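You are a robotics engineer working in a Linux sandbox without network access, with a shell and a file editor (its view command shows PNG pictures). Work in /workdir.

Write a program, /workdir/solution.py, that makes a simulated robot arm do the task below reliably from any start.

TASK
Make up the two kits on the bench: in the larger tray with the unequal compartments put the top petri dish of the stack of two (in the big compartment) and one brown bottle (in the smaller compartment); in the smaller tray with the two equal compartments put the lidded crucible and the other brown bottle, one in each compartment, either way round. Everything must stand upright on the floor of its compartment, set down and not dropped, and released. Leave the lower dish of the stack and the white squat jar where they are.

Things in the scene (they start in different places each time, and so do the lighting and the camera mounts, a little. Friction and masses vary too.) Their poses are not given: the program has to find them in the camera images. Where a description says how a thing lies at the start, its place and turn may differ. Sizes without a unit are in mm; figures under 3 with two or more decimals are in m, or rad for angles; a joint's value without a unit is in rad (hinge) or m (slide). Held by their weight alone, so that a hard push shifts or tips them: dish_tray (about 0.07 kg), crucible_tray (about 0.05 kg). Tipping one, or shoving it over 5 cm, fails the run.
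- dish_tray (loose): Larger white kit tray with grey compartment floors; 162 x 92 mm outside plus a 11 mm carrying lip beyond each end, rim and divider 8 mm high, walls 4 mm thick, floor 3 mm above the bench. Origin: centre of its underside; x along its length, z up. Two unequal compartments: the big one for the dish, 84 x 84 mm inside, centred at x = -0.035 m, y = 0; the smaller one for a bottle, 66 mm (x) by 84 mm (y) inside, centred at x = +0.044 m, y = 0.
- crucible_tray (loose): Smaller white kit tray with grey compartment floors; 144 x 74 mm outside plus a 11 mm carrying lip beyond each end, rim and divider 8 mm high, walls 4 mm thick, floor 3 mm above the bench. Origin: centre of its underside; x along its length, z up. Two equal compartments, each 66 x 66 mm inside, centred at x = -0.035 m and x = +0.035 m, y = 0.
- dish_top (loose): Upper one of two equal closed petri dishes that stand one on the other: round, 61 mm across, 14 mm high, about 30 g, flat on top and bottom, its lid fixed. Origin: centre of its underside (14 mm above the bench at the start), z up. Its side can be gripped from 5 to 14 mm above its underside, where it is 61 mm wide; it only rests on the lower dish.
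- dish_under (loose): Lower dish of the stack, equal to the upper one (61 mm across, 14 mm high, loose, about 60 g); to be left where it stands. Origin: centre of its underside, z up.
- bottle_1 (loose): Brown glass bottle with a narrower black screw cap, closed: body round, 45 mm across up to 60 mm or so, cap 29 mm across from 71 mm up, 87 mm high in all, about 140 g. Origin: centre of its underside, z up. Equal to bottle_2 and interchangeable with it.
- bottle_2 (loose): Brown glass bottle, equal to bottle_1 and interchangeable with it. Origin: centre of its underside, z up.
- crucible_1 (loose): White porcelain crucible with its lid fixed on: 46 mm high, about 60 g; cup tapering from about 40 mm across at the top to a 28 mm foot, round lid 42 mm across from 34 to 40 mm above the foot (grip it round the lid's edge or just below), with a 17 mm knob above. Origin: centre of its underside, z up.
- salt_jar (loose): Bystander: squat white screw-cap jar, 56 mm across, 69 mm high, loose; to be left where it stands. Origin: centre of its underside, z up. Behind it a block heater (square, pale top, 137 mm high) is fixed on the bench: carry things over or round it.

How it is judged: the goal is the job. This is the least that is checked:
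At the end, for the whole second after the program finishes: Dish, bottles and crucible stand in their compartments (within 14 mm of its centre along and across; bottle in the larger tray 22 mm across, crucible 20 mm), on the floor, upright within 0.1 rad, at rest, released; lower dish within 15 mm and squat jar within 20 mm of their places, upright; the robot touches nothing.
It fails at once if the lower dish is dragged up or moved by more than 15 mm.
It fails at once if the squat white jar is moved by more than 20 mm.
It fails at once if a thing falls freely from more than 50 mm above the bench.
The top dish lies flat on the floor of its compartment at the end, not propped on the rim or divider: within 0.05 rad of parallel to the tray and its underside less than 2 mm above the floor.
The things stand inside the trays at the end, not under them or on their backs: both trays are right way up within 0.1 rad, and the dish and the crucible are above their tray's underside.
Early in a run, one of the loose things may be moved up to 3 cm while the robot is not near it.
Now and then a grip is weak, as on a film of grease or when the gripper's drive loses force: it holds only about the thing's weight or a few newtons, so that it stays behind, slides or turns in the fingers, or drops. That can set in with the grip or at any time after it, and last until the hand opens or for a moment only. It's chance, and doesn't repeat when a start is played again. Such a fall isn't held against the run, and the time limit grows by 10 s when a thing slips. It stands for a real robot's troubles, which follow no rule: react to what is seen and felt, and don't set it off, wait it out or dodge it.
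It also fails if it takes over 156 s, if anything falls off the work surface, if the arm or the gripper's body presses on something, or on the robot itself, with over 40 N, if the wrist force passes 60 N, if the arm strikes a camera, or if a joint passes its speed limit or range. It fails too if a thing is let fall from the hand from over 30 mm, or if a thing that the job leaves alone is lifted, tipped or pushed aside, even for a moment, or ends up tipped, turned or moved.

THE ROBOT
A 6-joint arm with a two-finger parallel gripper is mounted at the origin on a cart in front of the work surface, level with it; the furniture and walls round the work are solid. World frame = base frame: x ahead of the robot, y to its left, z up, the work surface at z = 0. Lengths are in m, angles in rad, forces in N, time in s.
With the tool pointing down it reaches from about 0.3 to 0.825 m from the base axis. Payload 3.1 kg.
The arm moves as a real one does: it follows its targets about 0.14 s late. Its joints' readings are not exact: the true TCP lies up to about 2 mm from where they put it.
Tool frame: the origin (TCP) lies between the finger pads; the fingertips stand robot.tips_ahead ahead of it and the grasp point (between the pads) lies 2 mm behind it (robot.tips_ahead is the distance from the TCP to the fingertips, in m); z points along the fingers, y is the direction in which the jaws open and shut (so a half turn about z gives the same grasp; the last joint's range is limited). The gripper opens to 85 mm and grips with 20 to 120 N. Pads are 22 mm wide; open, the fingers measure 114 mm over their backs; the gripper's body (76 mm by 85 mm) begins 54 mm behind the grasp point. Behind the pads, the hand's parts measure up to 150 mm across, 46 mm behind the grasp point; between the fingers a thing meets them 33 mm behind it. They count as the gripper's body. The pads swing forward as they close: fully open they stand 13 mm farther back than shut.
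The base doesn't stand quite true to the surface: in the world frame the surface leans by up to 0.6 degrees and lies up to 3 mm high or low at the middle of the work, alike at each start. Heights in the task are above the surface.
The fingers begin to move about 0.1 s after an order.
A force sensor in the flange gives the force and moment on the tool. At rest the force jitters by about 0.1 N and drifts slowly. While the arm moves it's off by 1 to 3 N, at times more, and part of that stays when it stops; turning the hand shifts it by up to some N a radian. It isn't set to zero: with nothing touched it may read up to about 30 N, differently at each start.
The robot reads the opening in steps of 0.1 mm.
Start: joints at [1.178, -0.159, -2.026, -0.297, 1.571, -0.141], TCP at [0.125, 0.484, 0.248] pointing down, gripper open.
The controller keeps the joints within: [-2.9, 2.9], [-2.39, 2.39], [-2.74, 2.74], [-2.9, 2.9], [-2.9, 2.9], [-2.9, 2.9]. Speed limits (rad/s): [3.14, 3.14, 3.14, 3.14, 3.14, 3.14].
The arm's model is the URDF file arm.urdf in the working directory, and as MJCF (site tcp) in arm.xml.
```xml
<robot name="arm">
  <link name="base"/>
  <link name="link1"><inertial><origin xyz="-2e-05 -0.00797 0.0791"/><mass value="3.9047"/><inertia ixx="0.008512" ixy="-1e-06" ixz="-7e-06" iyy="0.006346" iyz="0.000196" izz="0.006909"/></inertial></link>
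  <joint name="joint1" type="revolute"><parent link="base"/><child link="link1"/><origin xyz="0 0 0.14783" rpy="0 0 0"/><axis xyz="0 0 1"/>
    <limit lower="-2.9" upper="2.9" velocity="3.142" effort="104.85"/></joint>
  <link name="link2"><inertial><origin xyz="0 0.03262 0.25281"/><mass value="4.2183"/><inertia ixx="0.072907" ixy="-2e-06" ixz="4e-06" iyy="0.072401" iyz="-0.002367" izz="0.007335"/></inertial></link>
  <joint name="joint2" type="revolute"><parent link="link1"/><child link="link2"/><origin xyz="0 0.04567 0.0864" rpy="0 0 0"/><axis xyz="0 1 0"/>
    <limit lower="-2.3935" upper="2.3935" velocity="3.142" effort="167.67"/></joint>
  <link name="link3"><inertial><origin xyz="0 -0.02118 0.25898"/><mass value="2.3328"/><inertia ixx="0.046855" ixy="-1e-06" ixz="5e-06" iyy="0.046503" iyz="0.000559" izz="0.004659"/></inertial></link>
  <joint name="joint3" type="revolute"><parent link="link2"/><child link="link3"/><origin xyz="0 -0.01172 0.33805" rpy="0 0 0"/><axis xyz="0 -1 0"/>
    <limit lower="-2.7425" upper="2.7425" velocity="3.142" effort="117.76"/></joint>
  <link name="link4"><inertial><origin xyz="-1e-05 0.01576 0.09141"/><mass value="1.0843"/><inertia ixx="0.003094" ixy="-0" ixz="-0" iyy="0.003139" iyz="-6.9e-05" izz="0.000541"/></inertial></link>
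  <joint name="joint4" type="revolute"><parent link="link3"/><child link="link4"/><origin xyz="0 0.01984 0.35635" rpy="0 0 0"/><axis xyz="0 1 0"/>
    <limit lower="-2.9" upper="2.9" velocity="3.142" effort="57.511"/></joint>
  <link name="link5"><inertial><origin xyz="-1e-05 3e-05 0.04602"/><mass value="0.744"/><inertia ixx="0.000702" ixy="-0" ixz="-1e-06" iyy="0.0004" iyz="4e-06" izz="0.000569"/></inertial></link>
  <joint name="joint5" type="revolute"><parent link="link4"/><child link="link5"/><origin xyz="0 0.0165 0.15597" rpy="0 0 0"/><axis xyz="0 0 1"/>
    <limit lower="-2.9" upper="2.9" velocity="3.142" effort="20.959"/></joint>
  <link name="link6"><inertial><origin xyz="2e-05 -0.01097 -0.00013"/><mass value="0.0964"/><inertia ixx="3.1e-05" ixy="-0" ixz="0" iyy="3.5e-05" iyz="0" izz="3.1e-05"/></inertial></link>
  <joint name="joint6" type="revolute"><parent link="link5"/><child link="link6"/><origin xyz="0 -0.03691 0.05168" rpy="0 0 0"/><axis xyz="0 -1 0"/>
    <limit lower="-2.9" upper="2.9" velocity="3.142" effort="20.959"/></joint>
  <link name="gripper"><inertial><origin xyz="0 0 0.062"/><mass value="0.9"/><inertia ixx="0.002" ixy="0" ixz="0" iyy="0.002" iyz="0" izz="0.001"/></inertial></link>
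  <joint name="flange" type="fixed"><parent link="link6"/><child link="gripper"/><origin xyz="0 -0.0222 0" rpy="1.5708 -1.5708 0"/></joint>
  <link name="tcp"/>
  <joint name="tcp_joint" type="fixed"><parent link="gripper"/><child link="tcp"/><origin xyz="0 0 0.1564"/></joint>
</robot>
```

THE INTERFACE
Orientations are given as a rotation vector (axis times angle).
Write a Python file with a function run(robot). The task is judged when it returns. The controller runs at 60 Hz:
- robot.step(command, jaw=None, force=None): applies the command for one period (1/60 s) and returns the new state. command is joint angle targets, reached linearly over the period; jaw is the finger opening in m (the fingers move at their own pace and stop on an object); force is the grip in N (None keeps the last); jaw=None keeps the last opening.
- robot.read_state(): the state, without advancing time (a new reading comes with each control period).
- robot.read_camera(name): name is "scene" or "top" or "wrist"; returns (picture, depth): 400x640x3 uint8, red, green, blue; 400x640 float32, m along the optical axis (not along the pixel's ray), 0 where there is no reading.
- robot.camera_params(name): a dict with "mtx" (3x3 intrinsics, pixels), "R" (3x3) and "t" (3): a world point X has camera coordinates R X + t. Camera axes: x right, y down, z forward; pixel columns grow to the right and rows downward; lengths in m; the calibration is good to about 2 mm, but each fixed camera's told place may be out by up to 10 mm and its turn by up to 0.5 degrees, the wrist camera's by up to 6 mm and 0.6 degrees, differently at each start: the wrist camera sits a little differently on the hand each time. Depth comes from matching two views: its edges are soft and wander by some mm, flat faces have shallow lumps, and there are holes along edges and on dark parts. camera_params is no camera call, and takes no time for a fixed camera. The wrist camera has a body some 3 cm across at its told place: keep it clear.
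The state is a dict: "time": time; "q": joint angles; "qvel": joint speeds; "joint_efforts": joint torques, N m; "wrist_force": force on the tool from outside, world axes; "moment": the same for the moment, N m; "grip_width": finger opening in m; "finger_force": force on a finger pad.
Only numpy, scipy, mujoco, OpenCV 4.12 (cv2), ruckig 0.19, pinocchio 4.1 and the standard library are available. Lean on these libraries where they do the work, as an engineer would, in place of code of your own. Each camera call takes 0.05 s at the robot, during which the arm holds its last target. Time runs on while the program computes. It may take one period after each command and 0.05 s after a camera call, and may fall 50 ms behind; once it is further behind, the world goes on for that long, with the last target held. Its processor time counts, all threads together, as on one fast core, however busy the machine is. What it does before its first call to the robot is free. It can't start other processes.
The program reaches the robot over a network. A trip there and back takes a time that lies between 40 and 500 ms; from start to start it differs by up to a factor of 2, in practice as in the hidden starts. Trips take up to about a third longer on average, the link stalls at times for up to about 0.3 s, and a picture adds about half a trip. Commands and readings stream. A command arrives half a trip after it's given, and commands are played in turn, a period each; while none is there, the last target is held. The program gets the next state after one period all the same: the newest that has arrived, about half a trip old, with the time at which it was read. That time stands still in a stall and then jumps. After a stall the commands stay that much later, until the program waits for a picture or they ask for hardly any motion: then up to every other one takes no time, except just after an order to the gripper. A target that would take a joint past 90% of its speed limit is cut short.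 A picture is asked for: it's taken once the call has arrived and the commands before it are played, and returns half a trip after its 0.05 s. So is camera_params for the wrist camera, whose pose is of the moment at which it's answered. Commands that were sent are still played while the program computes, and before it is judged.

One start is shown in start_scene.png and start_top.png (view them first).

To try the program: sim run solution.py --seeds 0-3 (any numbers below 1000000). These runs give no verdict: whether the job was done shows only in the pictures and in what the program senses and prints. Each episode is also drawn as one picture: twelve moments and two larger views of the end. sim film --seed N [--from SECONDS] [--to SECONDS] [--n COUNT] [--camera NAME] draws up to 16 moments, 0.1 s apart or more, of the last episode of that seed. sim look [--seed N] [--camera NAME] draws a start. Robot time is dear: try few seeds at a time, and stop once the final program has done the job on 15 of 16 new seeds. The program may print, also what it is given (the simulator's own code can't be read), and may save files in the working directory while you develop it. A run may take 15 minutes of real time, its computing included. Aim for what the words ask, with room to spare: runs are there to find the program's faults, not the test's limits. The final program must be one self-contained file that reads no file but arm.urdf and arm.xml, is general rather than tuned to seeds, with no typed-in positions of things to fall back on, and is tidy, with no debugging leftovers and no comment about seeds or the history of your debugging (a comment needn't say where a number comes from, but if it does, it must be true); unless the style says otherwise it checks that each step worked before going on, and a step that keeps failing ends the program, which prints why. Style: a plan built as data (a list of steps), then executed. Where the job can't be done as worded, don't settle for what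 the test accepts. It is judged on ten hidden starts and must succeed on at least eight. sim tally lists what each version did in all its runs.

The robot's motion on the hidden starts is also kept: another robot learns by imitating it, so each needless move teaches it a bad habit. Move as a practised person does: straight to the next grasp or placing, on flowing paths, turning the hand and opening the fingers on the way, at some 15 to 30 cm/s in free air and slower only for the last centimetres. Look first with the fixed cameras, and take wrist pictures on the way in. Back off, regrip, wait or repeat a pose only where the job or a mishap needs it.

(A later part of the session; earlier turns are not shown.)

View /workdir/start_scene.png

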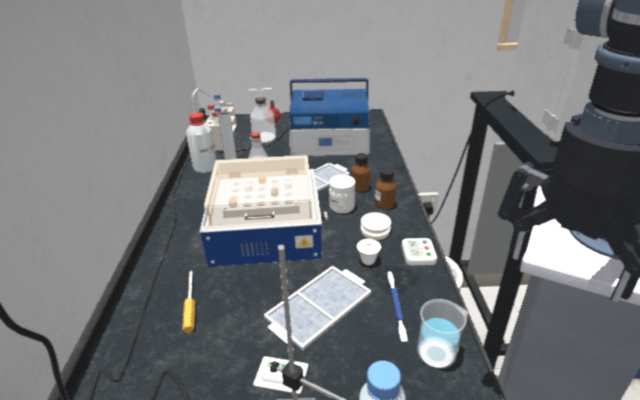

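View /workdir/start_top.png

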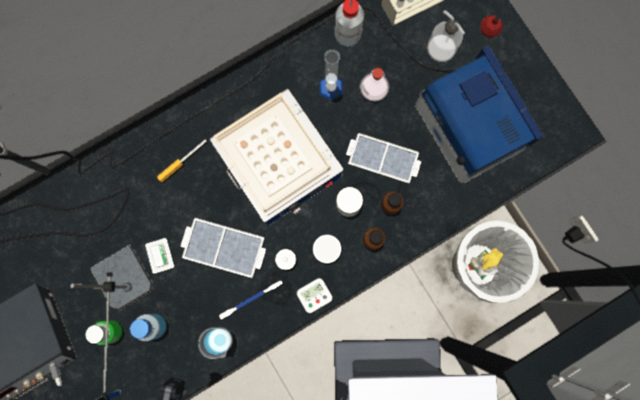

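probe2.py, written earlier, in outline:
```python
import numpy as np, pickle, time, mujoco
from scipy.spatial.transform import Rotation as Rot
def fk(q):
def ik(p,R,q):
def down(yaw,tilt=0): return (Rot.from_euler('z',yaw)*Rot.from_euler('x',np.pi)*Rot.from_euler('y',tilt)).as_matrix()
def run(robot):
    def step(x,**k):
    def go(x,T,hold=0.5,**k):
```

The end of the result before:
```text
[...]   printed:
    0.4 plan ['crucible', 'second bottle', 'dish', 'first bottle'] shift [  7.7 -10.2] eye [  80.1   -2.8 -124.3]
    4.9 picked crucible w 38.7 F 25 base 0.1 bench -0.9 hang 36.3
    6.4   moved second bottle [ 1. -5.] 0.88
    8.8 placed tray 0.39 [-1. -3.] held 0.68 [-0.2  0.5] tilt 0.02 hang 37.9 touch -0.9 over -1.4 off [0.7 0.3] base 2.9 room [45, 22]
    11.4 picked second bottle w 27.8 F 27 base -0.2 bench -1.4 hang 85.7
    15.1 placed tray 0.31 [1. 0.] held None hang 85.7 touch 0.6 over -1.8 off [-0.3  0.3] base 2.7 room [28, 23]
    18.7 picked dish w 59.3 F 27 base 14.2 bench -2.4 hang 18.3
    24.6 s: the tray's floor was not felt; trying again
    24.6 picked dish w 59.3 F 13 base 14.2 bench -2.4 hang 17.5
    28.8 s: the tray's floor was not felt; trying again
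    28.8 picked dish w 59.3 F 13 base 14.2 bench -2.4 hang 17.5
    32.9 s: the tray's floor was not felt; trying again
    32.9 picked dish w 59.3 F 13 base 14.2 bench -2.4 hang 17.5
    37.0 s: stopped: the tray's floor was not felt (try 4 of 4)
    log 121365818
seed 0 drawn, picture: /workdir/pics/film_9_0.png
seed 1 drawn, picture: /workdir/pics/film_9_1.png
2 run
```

```bash
cd /workdir; cat > lg.py <<'E'
import sys,pickle,numpy as np
from probe2 import fk
np.set_printoptions(precision=1,suppress=True,linewidth=200)
log,pics,ev=pickle.load(open(f'data/r{sys.argv[1]}.pkl','rb'))
a,b=map(float,sys.argv[2:4]); k=int(sys.argv[4])
for i,(p,j,s) in enumerate(log):
    if a<=s['time']<=b and i%k==0: print('%.2f'%s['time'],p[:3]*1000,'%.2f'%p[3],fk(s['q'])[0]*1000,'jaw %.1f %.1f ff %.1f'%(j*1000,s['grip_width']*1000,s['finger_force']),s['wrist_force'],s['moment']*100)
E
python lg.py 116024235 3.3 4.8 2; echo; python lg.py 121365818 18.3 24.6 6; echo; python lg.py 116024235 15.0 16.4 2
```

View /workdir/pics/film_9_1.png

```text
3.30 [411.  316.1  33.9] 0.80 [414.5 317.5  68.6] jaw 80.0 80.0 ff 0.0 [ 13.8  14.3 -28.2] [ 24.6 -58.1 -17.4]
3.33 [411.  316.1  32.2] 0.80 [414.3 317.4  64. ] jaw 80.0 80.0 ff 0.0 [ 14.2  14.3 -27.9] [ 24.8 -58.7 -19.8]
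3.37 [411.  316.1  31.3] 0.80 [414.2 317.4  59.4] jaw 80.0 80.0 ff 0.0 [ 13.8  13.3 -27.8] [ 21.8 -60.6 -18.2]
3.40 [411.  316.1  30.9] 0.80 [414.1 317.3  54.6] jaw 80.0 80.0 ff 0.0 [ 13.3  14.3 -27.5] [ 24.2 -58.4 -19.4]
3.43 [411.  316.1  30.7] 0.80 [413.9 317.2  50. ] jaw 80.0 80.0 ff 0.0 [ 13.7  14.5 -28. ] [ 24.2 -60.1 -17.4]
3.47 [411.  316.1  30.7] 0.80 [413.8 317.1  45.6] jaw 80.0 80.0 ff 0.0 [ 13.4  15.1 -28. ] [ 25.2 -58.4 -18.7]
3.50 [411.  316.1  30.7] 0.80 [413.6 317.   41.8] jaw 80.0 80.0 ff 0.0 [ 14.2  15.  -28.8] [ 25.  -61.4 -19.7]
3.53 [411.  316.1  30.7] 0.80 [413.5 317.   38.7] jaw 49.0 80.0 ff 0.0 [ 14.3  15.  -29.2] [ 26.6 -60.7 -18.5]
3.57 [411.  316.1  30.7] 0.80 [413.3 316.8  36.4] jaw 49.0 80.0 ff 0.0 [ 13.9  13.8 -28.4] [ 23.5 -59.9 -19.2]
3.60 [411.  316.1  30.7] 0.80 [413.1 316.7  34.7] jaw 49.0 80.0 ff 0.0 [ 13.7  14.2 -29.1] [ 22.8 -60.4 -19.6]
3.63 [411.  316.1  30.7] 0.80 [412.9 316.6  33.5] jaw 49.0 80.0 ff 0.0 [ 13.9  13.8 -29.2] [ 23.1 -61.6 -18.4]
3.67 [411.  316.1  30.7] 0.80 [412.7 316.5  32.8] jaw 49.0 80.0 ff 0.0 [ 14.   14.2 -28.5] [ 24.7 -61.1 -19.8]
3.70 [411.  316.1  30.7] 0.80 [412.6 316.5  32.4] jaw 49.0 80.0 ff 0.0 [ 14.   14.4 -28.3] [ 23.6 -61.3 -19.5]
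3.73 [411.  316.1  30.7] 0.80 [412.5 316.4  32.1] jaw 49.0 79.5 ff 0.0 [ 14.1  14.5 -28.3] [ 23.4 -62.7 -19.1]
3.77 [411.  316.1  30.7] 0.80 [412.4 316.4  32. ] jaw 49.0 75.5 ff 0.0 [ 14.1  14.3 -28.2] [ 23.8 -62.6 -20.1]
3.80 [411.  316.1  30.7] 0.80 [412.3 316.3  31.8] jaw 49.0 70.9 ff 0.0 [ 14.1  14.2 -28.1] [ 22.1 -59.7 -18.7]
3.83 [411.  316.1  30.7] 0.80 [412.1 316.2  31.7] jaw 49.0 66.2 ff 0.0 [ 14.1  14.  -28. ] [ 22.5 -62.8 -19. ]
3.87 [411.  316.1  30.7] 0.80 [412.  316.2  31.5] jaw 49.0 61.5 ff 0.0 [ 14.1  14.  -28.2] [ 23.3 -61.6 -18.5]
3.90 [411.  316.1  30.7] 0.80 [412.2 316.6  32.1] jaw 49.0 59.1 ff 27.0 [ 13.9  14.  -27.7] [ 22.1 -57.3 -18.1]
3.93 [411.  316.1  30.7] 0.80 [412.1 316.7  31.9] jaw 49.0 59.1 ff 27.3 [ 14.4  15.4 -22. ] [ 34.1 -78.1 -19. ]
3.97 [411.  316.1  30.7] 0.80 [412.  316.7  31.9] jaw 49.0 59.1 ff 27.1 [ 13.8  14.4 -24.9] [ 22.7 -64.2 -20.1]
4.00 [411.  316.1  30.9] 0.80 [412.  316.7  31.9] jaw 49.0 59.1 ff 27.1 [ 14.   14.7 -25.8] [ 25.3 -70.5 -19.5]
4.03 [411.  316.1  31.3] 0.80 [412.  316.7  31.9] jaw 49.0 59.1 ff 27.1 [ 13.8  14.6 -25.4] [ 21.9 -66.1 -18.3]
4.07 [411.  316.1  32.3] 0.80 [412.  316.7  31.9] jaw 49.0 59.1 ff 27.1 [ 14.6  15.2 -24.7] [ 32.3 -77.7 -20. ]
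4.10 [411.  316.1  34. ] 0.80 [411.9 316.7  31.9] jaw 49.0 59.1 ff 27.2 [ 14.8  14.9 -24.5] [ 31.8 -80.9 -18.5]
4.13 [411.  316.1  36.7] 0.80 [411.9 316.6  31.9] jaw 49.0 59.1 ff 27.2 [ 15.1  14.9 -24. ] [ 32.7 -81.1 -19.2]
4.17 [411.  316.1  40.4] 0.80 [411.9 316.6  31.9] jaw 49.0 59.1 ff 27.2 [ 14.9  15.2 -24. ] [ 34.7 -82.4 -20.3]
4.20 [411.  316.1  45.1] 0.80 [411.9 316.6  31.9] jaw 49.0 59.1 ff 27.2 [ 15.1  15.5 -23.7] [ 36.7 -83.4 -19.6]
4.23 [411.  316.1  50.5] 0.80 [411.9 316.6  31.9] jaw 49.0 59.1 ff 27.2 [ 15.3  15.3 -23.7] [ 36.7 -84.7 -21.1]
4.27 [411.  316.1  56.6] 0.80 [411.9 316.6  31.9] jaw 49.0 59.1 ff 27.2 [ 15.3  15.5 -23.6] [ 36.  -86.7 -20.6]
4.30 [411.5 316.3  44.3] 0.80 [411.6 316.5  31.9] jaw 49.0 59.1 ff 27.2 [ 15.8  15.7 -24.6] [ 36.9 -85.6 -18. ]
4.33 [411.5 316.4  44.5] 0.80 [410.7 315.8  32. ] jaw 49.0 59.1 ff 26.9 [ 13.7  14.5 -28.7] [ 25.8 -65.  -18.1]
4.37 [411.5 316.4  45.2] 0.80 [409.5 315.2  32.7] jaw 49.0 59.1 ff 27.0 [ 13.1  14.3 -30.9] [ 22.6 -58.3 -18.4]
4.40 [411.5 316.4  46.4] 0.80 [409.  314.9  35.1] jaw 49.0 59.1 ff 27.0 [ 13.2  14.4 -30.5] [ 23.2 -61.  -19. ]
4.43 [411.5 316.4  48.3] 0.80 [408.9 314.8  39.1] jaw 49.0 59.1 ff 27.0 [ 13.8  14.6 -29.6] [ 24.7 -61.9 -19.6]
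4.47 [411.6 316.4  50.6] 0.80 [409.7 315.7  43.1] jaw 49.0 59.1 ff 27.0 [ 14.3  14.4 -25.5] [ 21.4 -65.5 -18.1]
4.50 [411.7 316.5  53.1] 0.80 [409.6 316.3  43.8] jaw 49.0 59.1 ff 27.0 [ 14.9  15.  -25.5] [ 30.8 -67.9 -17.6]
4.53 [411.7 316.5  55.6] 0.80 [408.1 316.   42. ] jaw 49.0 59.1 ff 27.0 [ 13.6  14.7 -31.1] [ 23.  -56.3 -19. ]
4.57 [411.8 316.6  57.8] 0.80 [407.7 316.1  42. ] jaw 49.0 59.1 ff 27.0 [ 13.   13.6 -30.2] [ 16.8 -52.9 -19.4]
4.60 [411.8 316.6  59.7] 0.80 [408.5 316.7  43.2] jaw 49.0 59.1 ff 27.0 [ 15.6  16.  -26.9] [ 35.6 -72.4 -18.6]
4.63 [411.9 316.6  61. ] 0.80 [407.8 316.2  43.2] jaw 49.0 59.1 ff 27.0 [ 13.5  14.2 -29.1] [ 21.3 -57.1 -18.4]
4.67 [411.9 316.6  61.6] 0.80 [407.2 315.9  43.7] jaw 49.0 59.1 ff 27.0 [ 13.5  14.1 -30.6] [ 24.3 -61.3 -19.3]
4.70 [411.9 316.6  61.9] 0.80 [407.2 315.9  45.5] jaw 49.0 59.1 ff 27.0 [ 13.3  14.  -29. ] [ 22.5 -59.4 -19.5]
4.73 [411.9 316.6  61.9] 0.80 [407.6 316.1  48. ] jaw 49.0 59.1 ff 27.0 [ 14.   14.1 -29. ] [ 25.4 -60.7 -18.7]
4.77 [411.9 316.6  61.9] 0.80 [408.3 316.5  50.9] jaw 49.0 59.1 ff 27.0 [ 13.4  13.7 -28.9] [ 24.2 -63.3 -19.2]
4.80 [411.9 316.6  62.2] 0.80 [409.  316.9  53.8] jaw 49.0 59.1 ff 27.0 [ 13.7  14.5 -28.9] [ 25.  -62.  -18.4]

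18.39 [508.2 185.6  30.1] -0.08 [507.8 185.6  31.9] jaw 49.0 80.0 ff 0.0 [ -6.9 -15.2  -7.4] [ -4.9  13.7 -27.1]
18.49 [508.2 185.6  30.1] -0.08 [508.3 185.7  30.6] jaw 49.0 80.0 ff 0.0 [ -7.8 -15.2  -7. ] [ -6.3  15.7 -29. ]
18.59 [508.2 185.6  30.1] -0.08 [508.4 185.8  30.5] jaw 49.0 69.7 ff 0.0 [ -7.6 -15.2  -7.2] [ -6.   13.9 -27.5]
18.69 [508.2 185.6  30.1] -0.08 [508.9 185.8  31.1] jaw 49.0 59.3 ff 26.9 [ -6.2 -15.   -5.2] [ -2.9   6.8 -27.4]
18.79 [508.2 185.6  30.2] -0.08 [508.7 185.7  30.9] jaw 49.0 59.3 ff 27.1 [ -6.9 -15.9  -6. ] [ -2.4   8.  -28.7]
18.89 [508.2 185.6  33.4] -0.08 [508.8 185.7  30.9] jaw 49.0 59.3 ff 27.1 [ -6.8 -16.   -6. ] [ -5.5  10.7 -28.9]
18.99 [508.2 185.6  44.4] -0.08 [508.6 185.7  30.7] jaw 49.0 59.8 ff 14.7 [ -6.9 -15.7  -7.9] [ -5.9  16.2 -29.3]
19.09 [508.2 185.6  62.3] -0.08 [507.7 185.4  30.6] jaw 49.0 59.9 ff 12.4 [ -6.8 -16.   -8.3] [ -4.9  15.1 -28.3]
19.19 [508.2 185.6  82.1] -0.08 [506.3 185.1  37.6] jaw 49.0 59.9 ff 12.4 [ -7.  -15.3  -8.4] [ -4.5  12.  -26.2]
19.29 [508.2 185.6 101.2] -0.08 [504.2 184.6  51.3] jaw 49.0 59.9 ff 12.4 [ -6.8 -15.2  -9. ] [ -7.   16.4 -27.5]
19.39 [507.7 185.9 114.9] -0.08 [503.7 184.5  69.3] jaw 49.0 59.9 ff 12.4 [ -6.6 -16.7  -8.2] [ -5.2  13.9 -29.3]
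19.49 [503.5 189.4 120.3] -0.11 [504.4 184.7  88.6] jaw 49.0 59.9 ff 12.4 [ -7.3 -15.5  -7. ] [ -5.3  14.7 -28.7]
19.59 [493.  198.7 120.9] -0.18 [504.5 184.9 104.2] jaw 49.0 59.9 ff 12.4 [ -7.4 -15.6  -7.1] [ -3.4  13.1 -28.8]
19.69 [477.8 213.9 120.9] -0.29 [502.3 186.3 112.8] jaw 49.0 59.9 ff 12.4 [ -8.5 -16.1  -8. ] [ -6.5  18.1 -29.1]
19.79 [462.9 232.5 120.9] -0.43 [498.6 189.9 119.2] jaw 49.0 59.9 ff 12.4 [ -5.7 -15.7  -6.5] [  2.    8.5 -28.1]
19.89 [450.3 252.7 120.9] -0.57 [484.8 203.9 119.2] jaw 49.0 59.9 ff 12.4 [ -7.6 -13.8  -7.1] [ -5.   13.8 -26.1]
19.99 [440.5 274.5 120.9] -0.71 [470.1 221.3 118.9] jaw 49.0 59.9 ff 12.4 [ -9.2 -14.3  -7.7] [ -2.9  14.7 -25.8]
20.09 [433.8 297.4 120.8] -0.85 [457.1 240.9 118.8] jaw 49.0 59.9 ff 12.4 [ -9.3 -12.2  -8.6] [  2.4  15.6 -25.1]
20.19 [430.2 320.9 118.7] -0.99 [445.6 261.7 118.8] jaw 49.0 59.9 ff 12.4 [ -9.7 -10.7  -6.2] [  4.5  11.6 -23.4]
20.29 [429.7 344.8 109.6] -1.12 [436.7 284.1 118.5] jaw 49.0 59.9 ff 12.4 [ -9.9 -10.3  -8.1] [  4.8  14.9 -24.2]
20.39 [431.7 367.5  94.9] -1.25 [431.9 308.2 117.3] jaw 49.0 59.9 ff 12.4 [ -9.6 -10.   -6.4] [  6.9  10.9 -20.9]
20.49 [434.6 384.2  79.3] -1.34 [428.8 332.9 109.6] jaw 49.0 59.8 ff 12.9 [-9.6 -8.5 -7.6] [  7.1   8.8 -20. ]
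20.59 [436.3 392.2  65.1] -1.38 [428.1 358.1  97.1] jaw 49.0 59.8 ff 12.9 [-11.2  -5.7  -6.9] [ 30.9  19.4 -16. ]
20.69 [436.7 393.7  57.4] -1.39 [430.4 375.6  81.8] jaw 49.0 59.8 ff 12.9 [-9.1 -6.4 -6.5] [ 10.1   4.4 -14.6]
20.79 [436.7 393.7  55.9] -1.39 [431.7 386.2  67.1] jaw 49.0 59.8 ff 12.9 [-8.8 -5.  -7. ] [ 14.2   4.2 -16.3]
20.89 [436.7 393.7  55.9] -1.39 [432.3 389.9  57.2] jaw 49.0 59.8 ff 12.9 [-9.1 -7.  -8.5] [  9.4   1.8 -13.9]
21.19 [436.5 393.3  55.9] -1.38 [436.1 393.2  55.8] jaw 49.0 59.8 ff 12.9 [-8.2 -6.5 -7.7] [  7.6   2.5 -12.3]
21.29 [434.8 389.4  55.8] -1.35 [436.4 393.4  55.9] jaw 49.0 59.8 ff 12.9 [-8.3 -6.2 -7.6] [  8.9   2.5 -12.6]
21.39 [431.7 382.   52.5] -1.29 [436.5 393.5  56. ] jaw 49.0 59.8 ff 12.9 [-8.8 -6.3 -7.6] [  6.1   3.7 -13.3]
21.49 [428.9 375.3  42.8] -1.23 [436.1 393.   56. ] jaw 49.0 59.8 ff 12.9 [-8.8 -5.3 -7.2] [ 13.    1.7 -15.3]
21.59 [427.9 372.9  31.1] -1.21 [433.1 387.4  52.4] jaw 49.0 59.8 ff 12.9 [-8.7 -6.8 -7.1] [  7.2   3.4 -14.1]
21.69 [427.8 372.9  23.4] -1.21 [431.  381.6  47.3] jaw 49.0 59.8 ff 12.9 [-9.3 -6.8 -6.2] [  5.2   5.3 -15.5]
21.79 [427.8 372.9  21.8] -1.21 [429.9 378.3  38. ] jaw 49.0 59.8 ff 12.9 [-9.  -7.  -7.6] [  3.9   7.6 -16.3]
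21.89 [427.8 372.9  21.2] -1.21 [428.9 376.5  28.9] jaw 49.0 59.8 ff 12.9 [-10.1  -7.9  -7.6] [  5.7   7.  -16.7]
21.99 [427.8 372.9  20.5] -1.21 [428.4 375.1  24.4] jaw 49.0 59.8 ff 12.9 [-9.4 -7.5 -8.1] [  7.9   8.2 -14.4]
22.09 [427.8 372.9  19.8] -1.21 [428.4 374.3  22.9] jaw 49.0 59.8 ff 12.9 [-8.9 -7.  -7.2] [  6.7   5.2 -15.7]
22.19 [427.8 372.9  19.5] -1.21 [428.3 373.7  21.7] jaw 49.0 59.8 ff 12.9 [-9.2 -7.  -7.4] [  7.2   5.4 -17.5]
22.29 [427.8 372.9  19.2] -1.21 [428.2 373.3  20.6] jaw 49.0 59.8 ff 12.9 [-8.9 -7.4 -7. ] [  6.9   5.3 -15.8]
22.39 [427.8 372.9  19. ] -1.21 [428.1 373.   20. ] jaw 49.0 59.8 ff 12.9 [-8.9 -7.1 -6.9] [  4.5   5.  -14.5]
22.49 [427.8 372.9  18.7] -1.21 [428.1 372.9  19.5] jaw 49.0 59.8 ff 12.9 [-9.1 -7.2 -6.7] [  7.1   7.1 -16. ]
22.59 [427.8 372.9  18.5] -1.21 [428.1 372.9  19.4] jaw 49.0 59.8 ff 13.0 [-9.5 -7.  -5.6] [  4.    9.2 -16. ]
22.69 [427.8 372.9  18.2] -1.21 [428.1 372.9  19.1] jaw 49.0 59.8 ff 13.2 [-9.4 -7.2 -5.6] [  4.7  10.  -16.5]
22.79 [427.8 372.9  18. ] -1.21 [428.1 372.9  18.9] jaw 49.0 59.8 ff 13.4 [-9.2 -7.1 -5.2] [  5.   11.8 -16.9]
22.89 [427.8 372.9  17.7] -1.21 [428.2 372.9  18.7] jaw 49.0 59.8 ff 13.6 [-8.9 -6.6 -5.2] [  6.5   7.4 -16. ]
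22.99 [427.8 372.9  17.5] -1.21 [428.2 372.9  18.4] jaw 49.0 59.8 ff 13.7 [-9.  -6.8 -5.1] [  6.    3.3 -16.7]
23.09 [427.8 372.9  17.2] -1.21 [428.2 372.9  18.1] jaw 49.0 59.8 ff 13.8 [-9.1 -6.3 -5.1] [  7.7   1.4 -17.2]
23.19 [427.8 372.9  17. ] -1.21 [428.1 372.9  17.8] jaw 49.0 59.8 ff 13.8 [-8.7 -6.6 -5.1] [  7.4  -2.8 -15.1]
23.29 [427.8 372.9  16.7] -1.21 [428.1 372.9  17.6] jaw 49.0 59.8 ff 13.9 [-8.3 -6.7 -5. ] [  9.5  -4.1 -15.5]
23.39 [427.8 372.9  16.5] -1.21 [427.8 372.8  17.1] jaw 49.0 59.8 ff 14.0 [-8.6 -6.9 -5.4] [  9.2  -3.4 -15.9]
23.49 [427.8 372.9  16.2] -1.21 [427.7 372.7  16.6] jaw 49.0 59.8 ff 14.1 [-8.5 -7.  -5.3] [  7.1   1.4 -14. ]
23.59 [427.8 372.9  16. ] -1.21 [427.7 372.7  16.4] jaw 49.0 59.9 ff 13.1 [-8.5 -6.6 -5.5] [  9.1  -0.7 -14.8]
23.69 [427.8 372.9  15.7] -1.21 [427.7 372.7  16.1] jaw 49.0 59.9 ff 12.9 [-8.2 -6.7 -5.8] [  9.2  -4.8 -16.6]
23.79 [427.8 372.9  15.5] -1.21 [427.7 372.7  15.9] jaw 49.0 59.9 ff 12.9 [-8.4 -6.8 -5.5] [  8.7  -1.8 -15.3]
23.89 [427.8 372.9  15.2] -1.21 [427.7 372.7  15.6] jaw 49.0 59.9 ff 12.9 [-8.2 -7.  -5.6] [  8.   -4.2 -16. ]
23.99 [427.8 372.9  15. ] -1.21 [427.7 372.7  15.4] jaw 49.0 59.9 ff 12.9 [-8.4 -6.6 -5.9] [  9.8  -2.9 -14.9]
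24.09 [427.8 372.8  15. ] -1.21 [427.7 372.7  15.1] jaw 49.0 59.9 ff 12.9 [-8.5 -7.  -6. ] [ 10.5  -1.7 -15.7]
24.19 [427.8 372.8  16.5] -1.21 [427.7 372.7  14.9] jaw 49.0 59.9 ff 12.9 [-8.7 -6.9 -5.5] [  9.4  -4.  -17.7]
24.29 [427.7 372.8  23.9] -1.21 [427.7 372.7  14.7] jaw 49.0 59.9 ff 12.9 [-8.9 -7.2 -5.8] [  7.6  -1.6 -16.8]
24.39 [427.7 372.7  34.6] -1.21 [427.6 372.7  14.8] jaw 49.0 59.9 ff 12.9 [-8.9 -6.8 -6.6] [ 11.4   0.2 -15.8]
24.49 [427.7 372.7  42.9] -1.21 [426.8 372.1  18.5] jaw 49.0 59.9 ff 12.8 [-8.3 -6.8 -8.7] [  6.1   5.3 -14.8]
24.59 [427.7 372.7  45.1] -1.21 [426.9 372.2  28.8] jaw 49.0 59.9 ff 12.8 [-9.2 -7.6 -8. ] [  7.2   5.  -13.7]

15.00 [651.8  57.4 122.7] 1.84 [651.6  54.5 122.9] jaw 17.0 27.7 ff 28.9 [  2.3  16.4 -29.5] [ 56.6 -36.6 -16.8]
15.03 [652.1  57.4 122.5] 1.84 [651.6  55.  122.9] jaw 17.0 27.7 ff 28.9 [  2.6  16.2 -29.2] [ 53.9 -35.8 -15.4]
15.07 [652.7  57.4 121.8] 1.84 [651.6  55.4 122.9] jaw 17.0 27.7 ff 28.9 [  2.4  16.3 -29.1] [ 54.6 -34.3 -16.1]
15.10 [653.2  57.4 120.4] 1.84 [651.6  55.7 122.9] jaw 17.0 27.7 ff 28.9 [  2.5  16.6 -28.9] [ 54.2 -34.4 -17. ]
15.13 [653.6  57.4 118.2] 1.84 [651.6  56.1 122.9] jaw 17.0 27.7 ff 28.9 [  2.   16.3 -29. ] [ 53.6 -35.4 -16.1]
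15.17 [653.7  57.4 115.2] 1.84 [651.6  56.3 122.8] jaw 17.0 27.7 ff 28.9 [  1.8  16.2 -29.1] [ 53.8 -34.1 -14.3]
15.20 [653.7  57.4 111.7] 1.84 [651.7  56.6 122.8] jaw 17.0 27.7 ff 28.9 [  2.1  15.8 -28.8] [ 53.3 -33.7 -17. ]
15.23 [653.7  57.4 107.9] 1.84 [651.9  56.8 122.8] jaw 17.0 27.7 ff 28.9 [  2.5  15.8 -29. ] [ 53.5 -33.6 -16.1]
15.27 [653.7  57.4 103.9] 1.84 [652.3  56.9 122.6] jaw 17.0 27.7 ff 28.9 [  2.3  16.  -28.8] [ 52.3 -33.8 -16.5]
15.30 [653.7  57.4 100.1] 1.84 [652.8  57.  122.1] jaw 17.0 27.7 ff 28.9 [  2.6  15.9 -28.8] [ 52.8 -35.7 -17. ]
15.33 [653.7  57.4  96.6] 1.84 [653.4  57.1 121.1] jaw 17.0 27.7 ff 28.9 [  2.5  16.6 -28.7] [ 54.  -35.9 -15.9]
15.37 [653.7  57.4  93.6] 1.84 [653.8  57.2 119.4] jaw 17.0 27.7 ff 28.9 [  2.3  16.1 -29.2] [ 52.8 -33.2 -15.4]
15.40 [653.7  57.4  91.4] 1.84 [654.4  57.3 117.3] jaw 17.0 27.7 ff 28.9 [  2.3  16.4 -29.1] [ 55.5 -32.  -15.7]
15.43 [653.7  57.4  90.1] 1.84 [655.3  57.3 115.1] jaw 17.0 27.7 ff 28.9 [  2.7  16.2 -29.4] [ 54.3 -34.  -15.8]
15.47 [653.7  57.4  89.4] 1.84 [656.3  57.3 112.8] jaw 17.0 27.7 ff 28.9 [  2.6  16.6 -28.9] [ 57.2 -34.8 -14.9]
15.50 [653.7  57.4  89.1] 1.84 [657.   57.2 110.1] jaw 17.0 27.7 ff 28.9 [  3.1  16.  -27.8] [ 53.4 -36.8 -15.4]
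15.53 [653.7  57.4  89.1] 1.84 [656.9  57.3 106.5] jaw 17.0 27.7 ff 28.9 [  3.   16.1 -28.7] [ 52.6 -41.8 -17.5]
15.57 [653.7  57.4  88.8] 1.84 [656.3  57.3 102.2] jaw 17.0 27.7 ff 28.9 [  3.6  16.2 -29.2] [ 54.3 -38.2 -16.8]
15.60 [653.7  57.4  88.6] 1.84 [655.6  57.3  98.1] jaw 17.0 27.7 ff 28.9 [  2.9  16.1 -29.6] [ 54.4 -33.5 -16.3]
15.63 [653.7  57.4  88.4] 1.84 [655.   57.3  94.9] jaw 17.0 27.7 ff 28.9 [  3.3  16.5 -30.4] [ 55.1 -35.  -14.9]
15.67 [653.7  57.4  88.1] 1.84 [654.6  57.3  92.7] jaw 17.0 27.7 ff 28.9 [  3.3  16.6 -30.6] [ 53.8 -35.1 -16.7]
15.70 [653.7  57.4  87.9] 1.84 [654.5  57.3  91.4] jaw 17.0 27.7 ff 28.9 [  3.   17.  -29.2] [ 58.5 -38.  -17.6]
15.73 [653.7  57.4  87.7] 1.84 [654.5  57.3  90.8] jaw 17.0 27.7 ff 28.9 [  3.5  16.8 -29.1] [ 53.9 -37.2 -16.4]
15.77 [653.7  57.4  87.4] 1.84 [654.6  57.3  90.4] jaw 17.0 27.7 ff 28.9 [  3.1  16.6 -29.1] [ 56.5 -37.6 -16.8]
15.80 [653.7  57.4  87.2] 1.84 [654.6  57.3  90.1] jaw 17.0 27.7 ff 28.9 [  2.8  16.9 -29.3] [ 54.3 -36.  -15.9]
15.83 [653.7  57.4  87. ] 1.84 [654.6  57.3  90. ] jaw 17.0 27.7 ff 29.1 [  2.2  16.8 -27.3] [ 50.5 -22.9 -16.7]
15.87 [653.7  57.4  86.9] 1.84 [654.7  57.3  90. ] jaw 17.0 27.7 ff 29.1 [  2.1  16.8 -26.9] [ 53.  -22.1 -16.2]
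15.90 [653.7  57.4  86.8] 1.84 [654.8  57.3  89.9] jaw 17.0 27.7 ff 29.2 [  1.7  16.8 -25.7] [ 51.6  -9.2 -16.7]
15.93 [653.7  57.4  89.9] 1.84 [654.9  57.3  89.9] jaw 40.9 27.7 ff 29.3 [  1.7  17.2 -24.6] [ 53.6  -6.1 -16.4]
15.97 [653.7  57.4  89.9] 1.84 [655.   57.2  89.9] jaw 40.9 27.7 ff 29.4 [  1.4  17.1 -23.6] [ 53.2   0.5 -18. ]
16.00 [653.7  57.4  89.9] 1.84 [655.1  57.2  89.8] jaw 40.9 27.7 ff 29.5 [  1.1  17.  -22.1] [ 52.8   9.3 -15.8]
16.03 [653.7  57.4  89.9] 1.84 [655.1  57.2  89.8] jaw 40.9 27.7 ff 29.6 [  1.   16.9 -21. ] [ 53.4  15.4 -16.5]
16.07 [653.7  57.4  89.9] 1.84 [655.2  57.2  89.8] jaw 40.9 27.7 ff 29.7 [  0.9  16.8 -20.6] [ 51.8  16.8 -17.9]
16.10 [653.7  57.4  89.9] 1.84 [655.2  57.2  89.8] jaw 40.9 27.7 ff 29.6 [  1.2  17.1 -20.9] [ 53.9  11.4 -18. ]
16.13 [653.7  57.4  89.9] 1.84 [655.2  57.2  89.8] jaw 40.9 27.7 ff 29.7 [  0.7  17.  -20.7] [ 53.5  13.9 -17.5]
16.17 [653.7  57.4  89.9] 1.84 [655.1  57.2  89.5] jaw 40.9 30.1 ff 0.0 [  3.1  16.9 -27. ] [ 55.6 -38.6 -16.4]
16.20 [653.7  57.4  89.9] 1.84 [654.5  57.2  88.5] jaw 40.9 34.8 ff 0.0 [  2.6  16.2 -28.6] [ 53.8 -34.6 -17.8]
16.23 [653.7  57.4  89.9] 1.84 [654.3  57.2  88.4] jaw 40.9 39.5 ff 0.0 [  2.4  16.7 -28.3] [ 53.6 -31.5 -16.7]
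```

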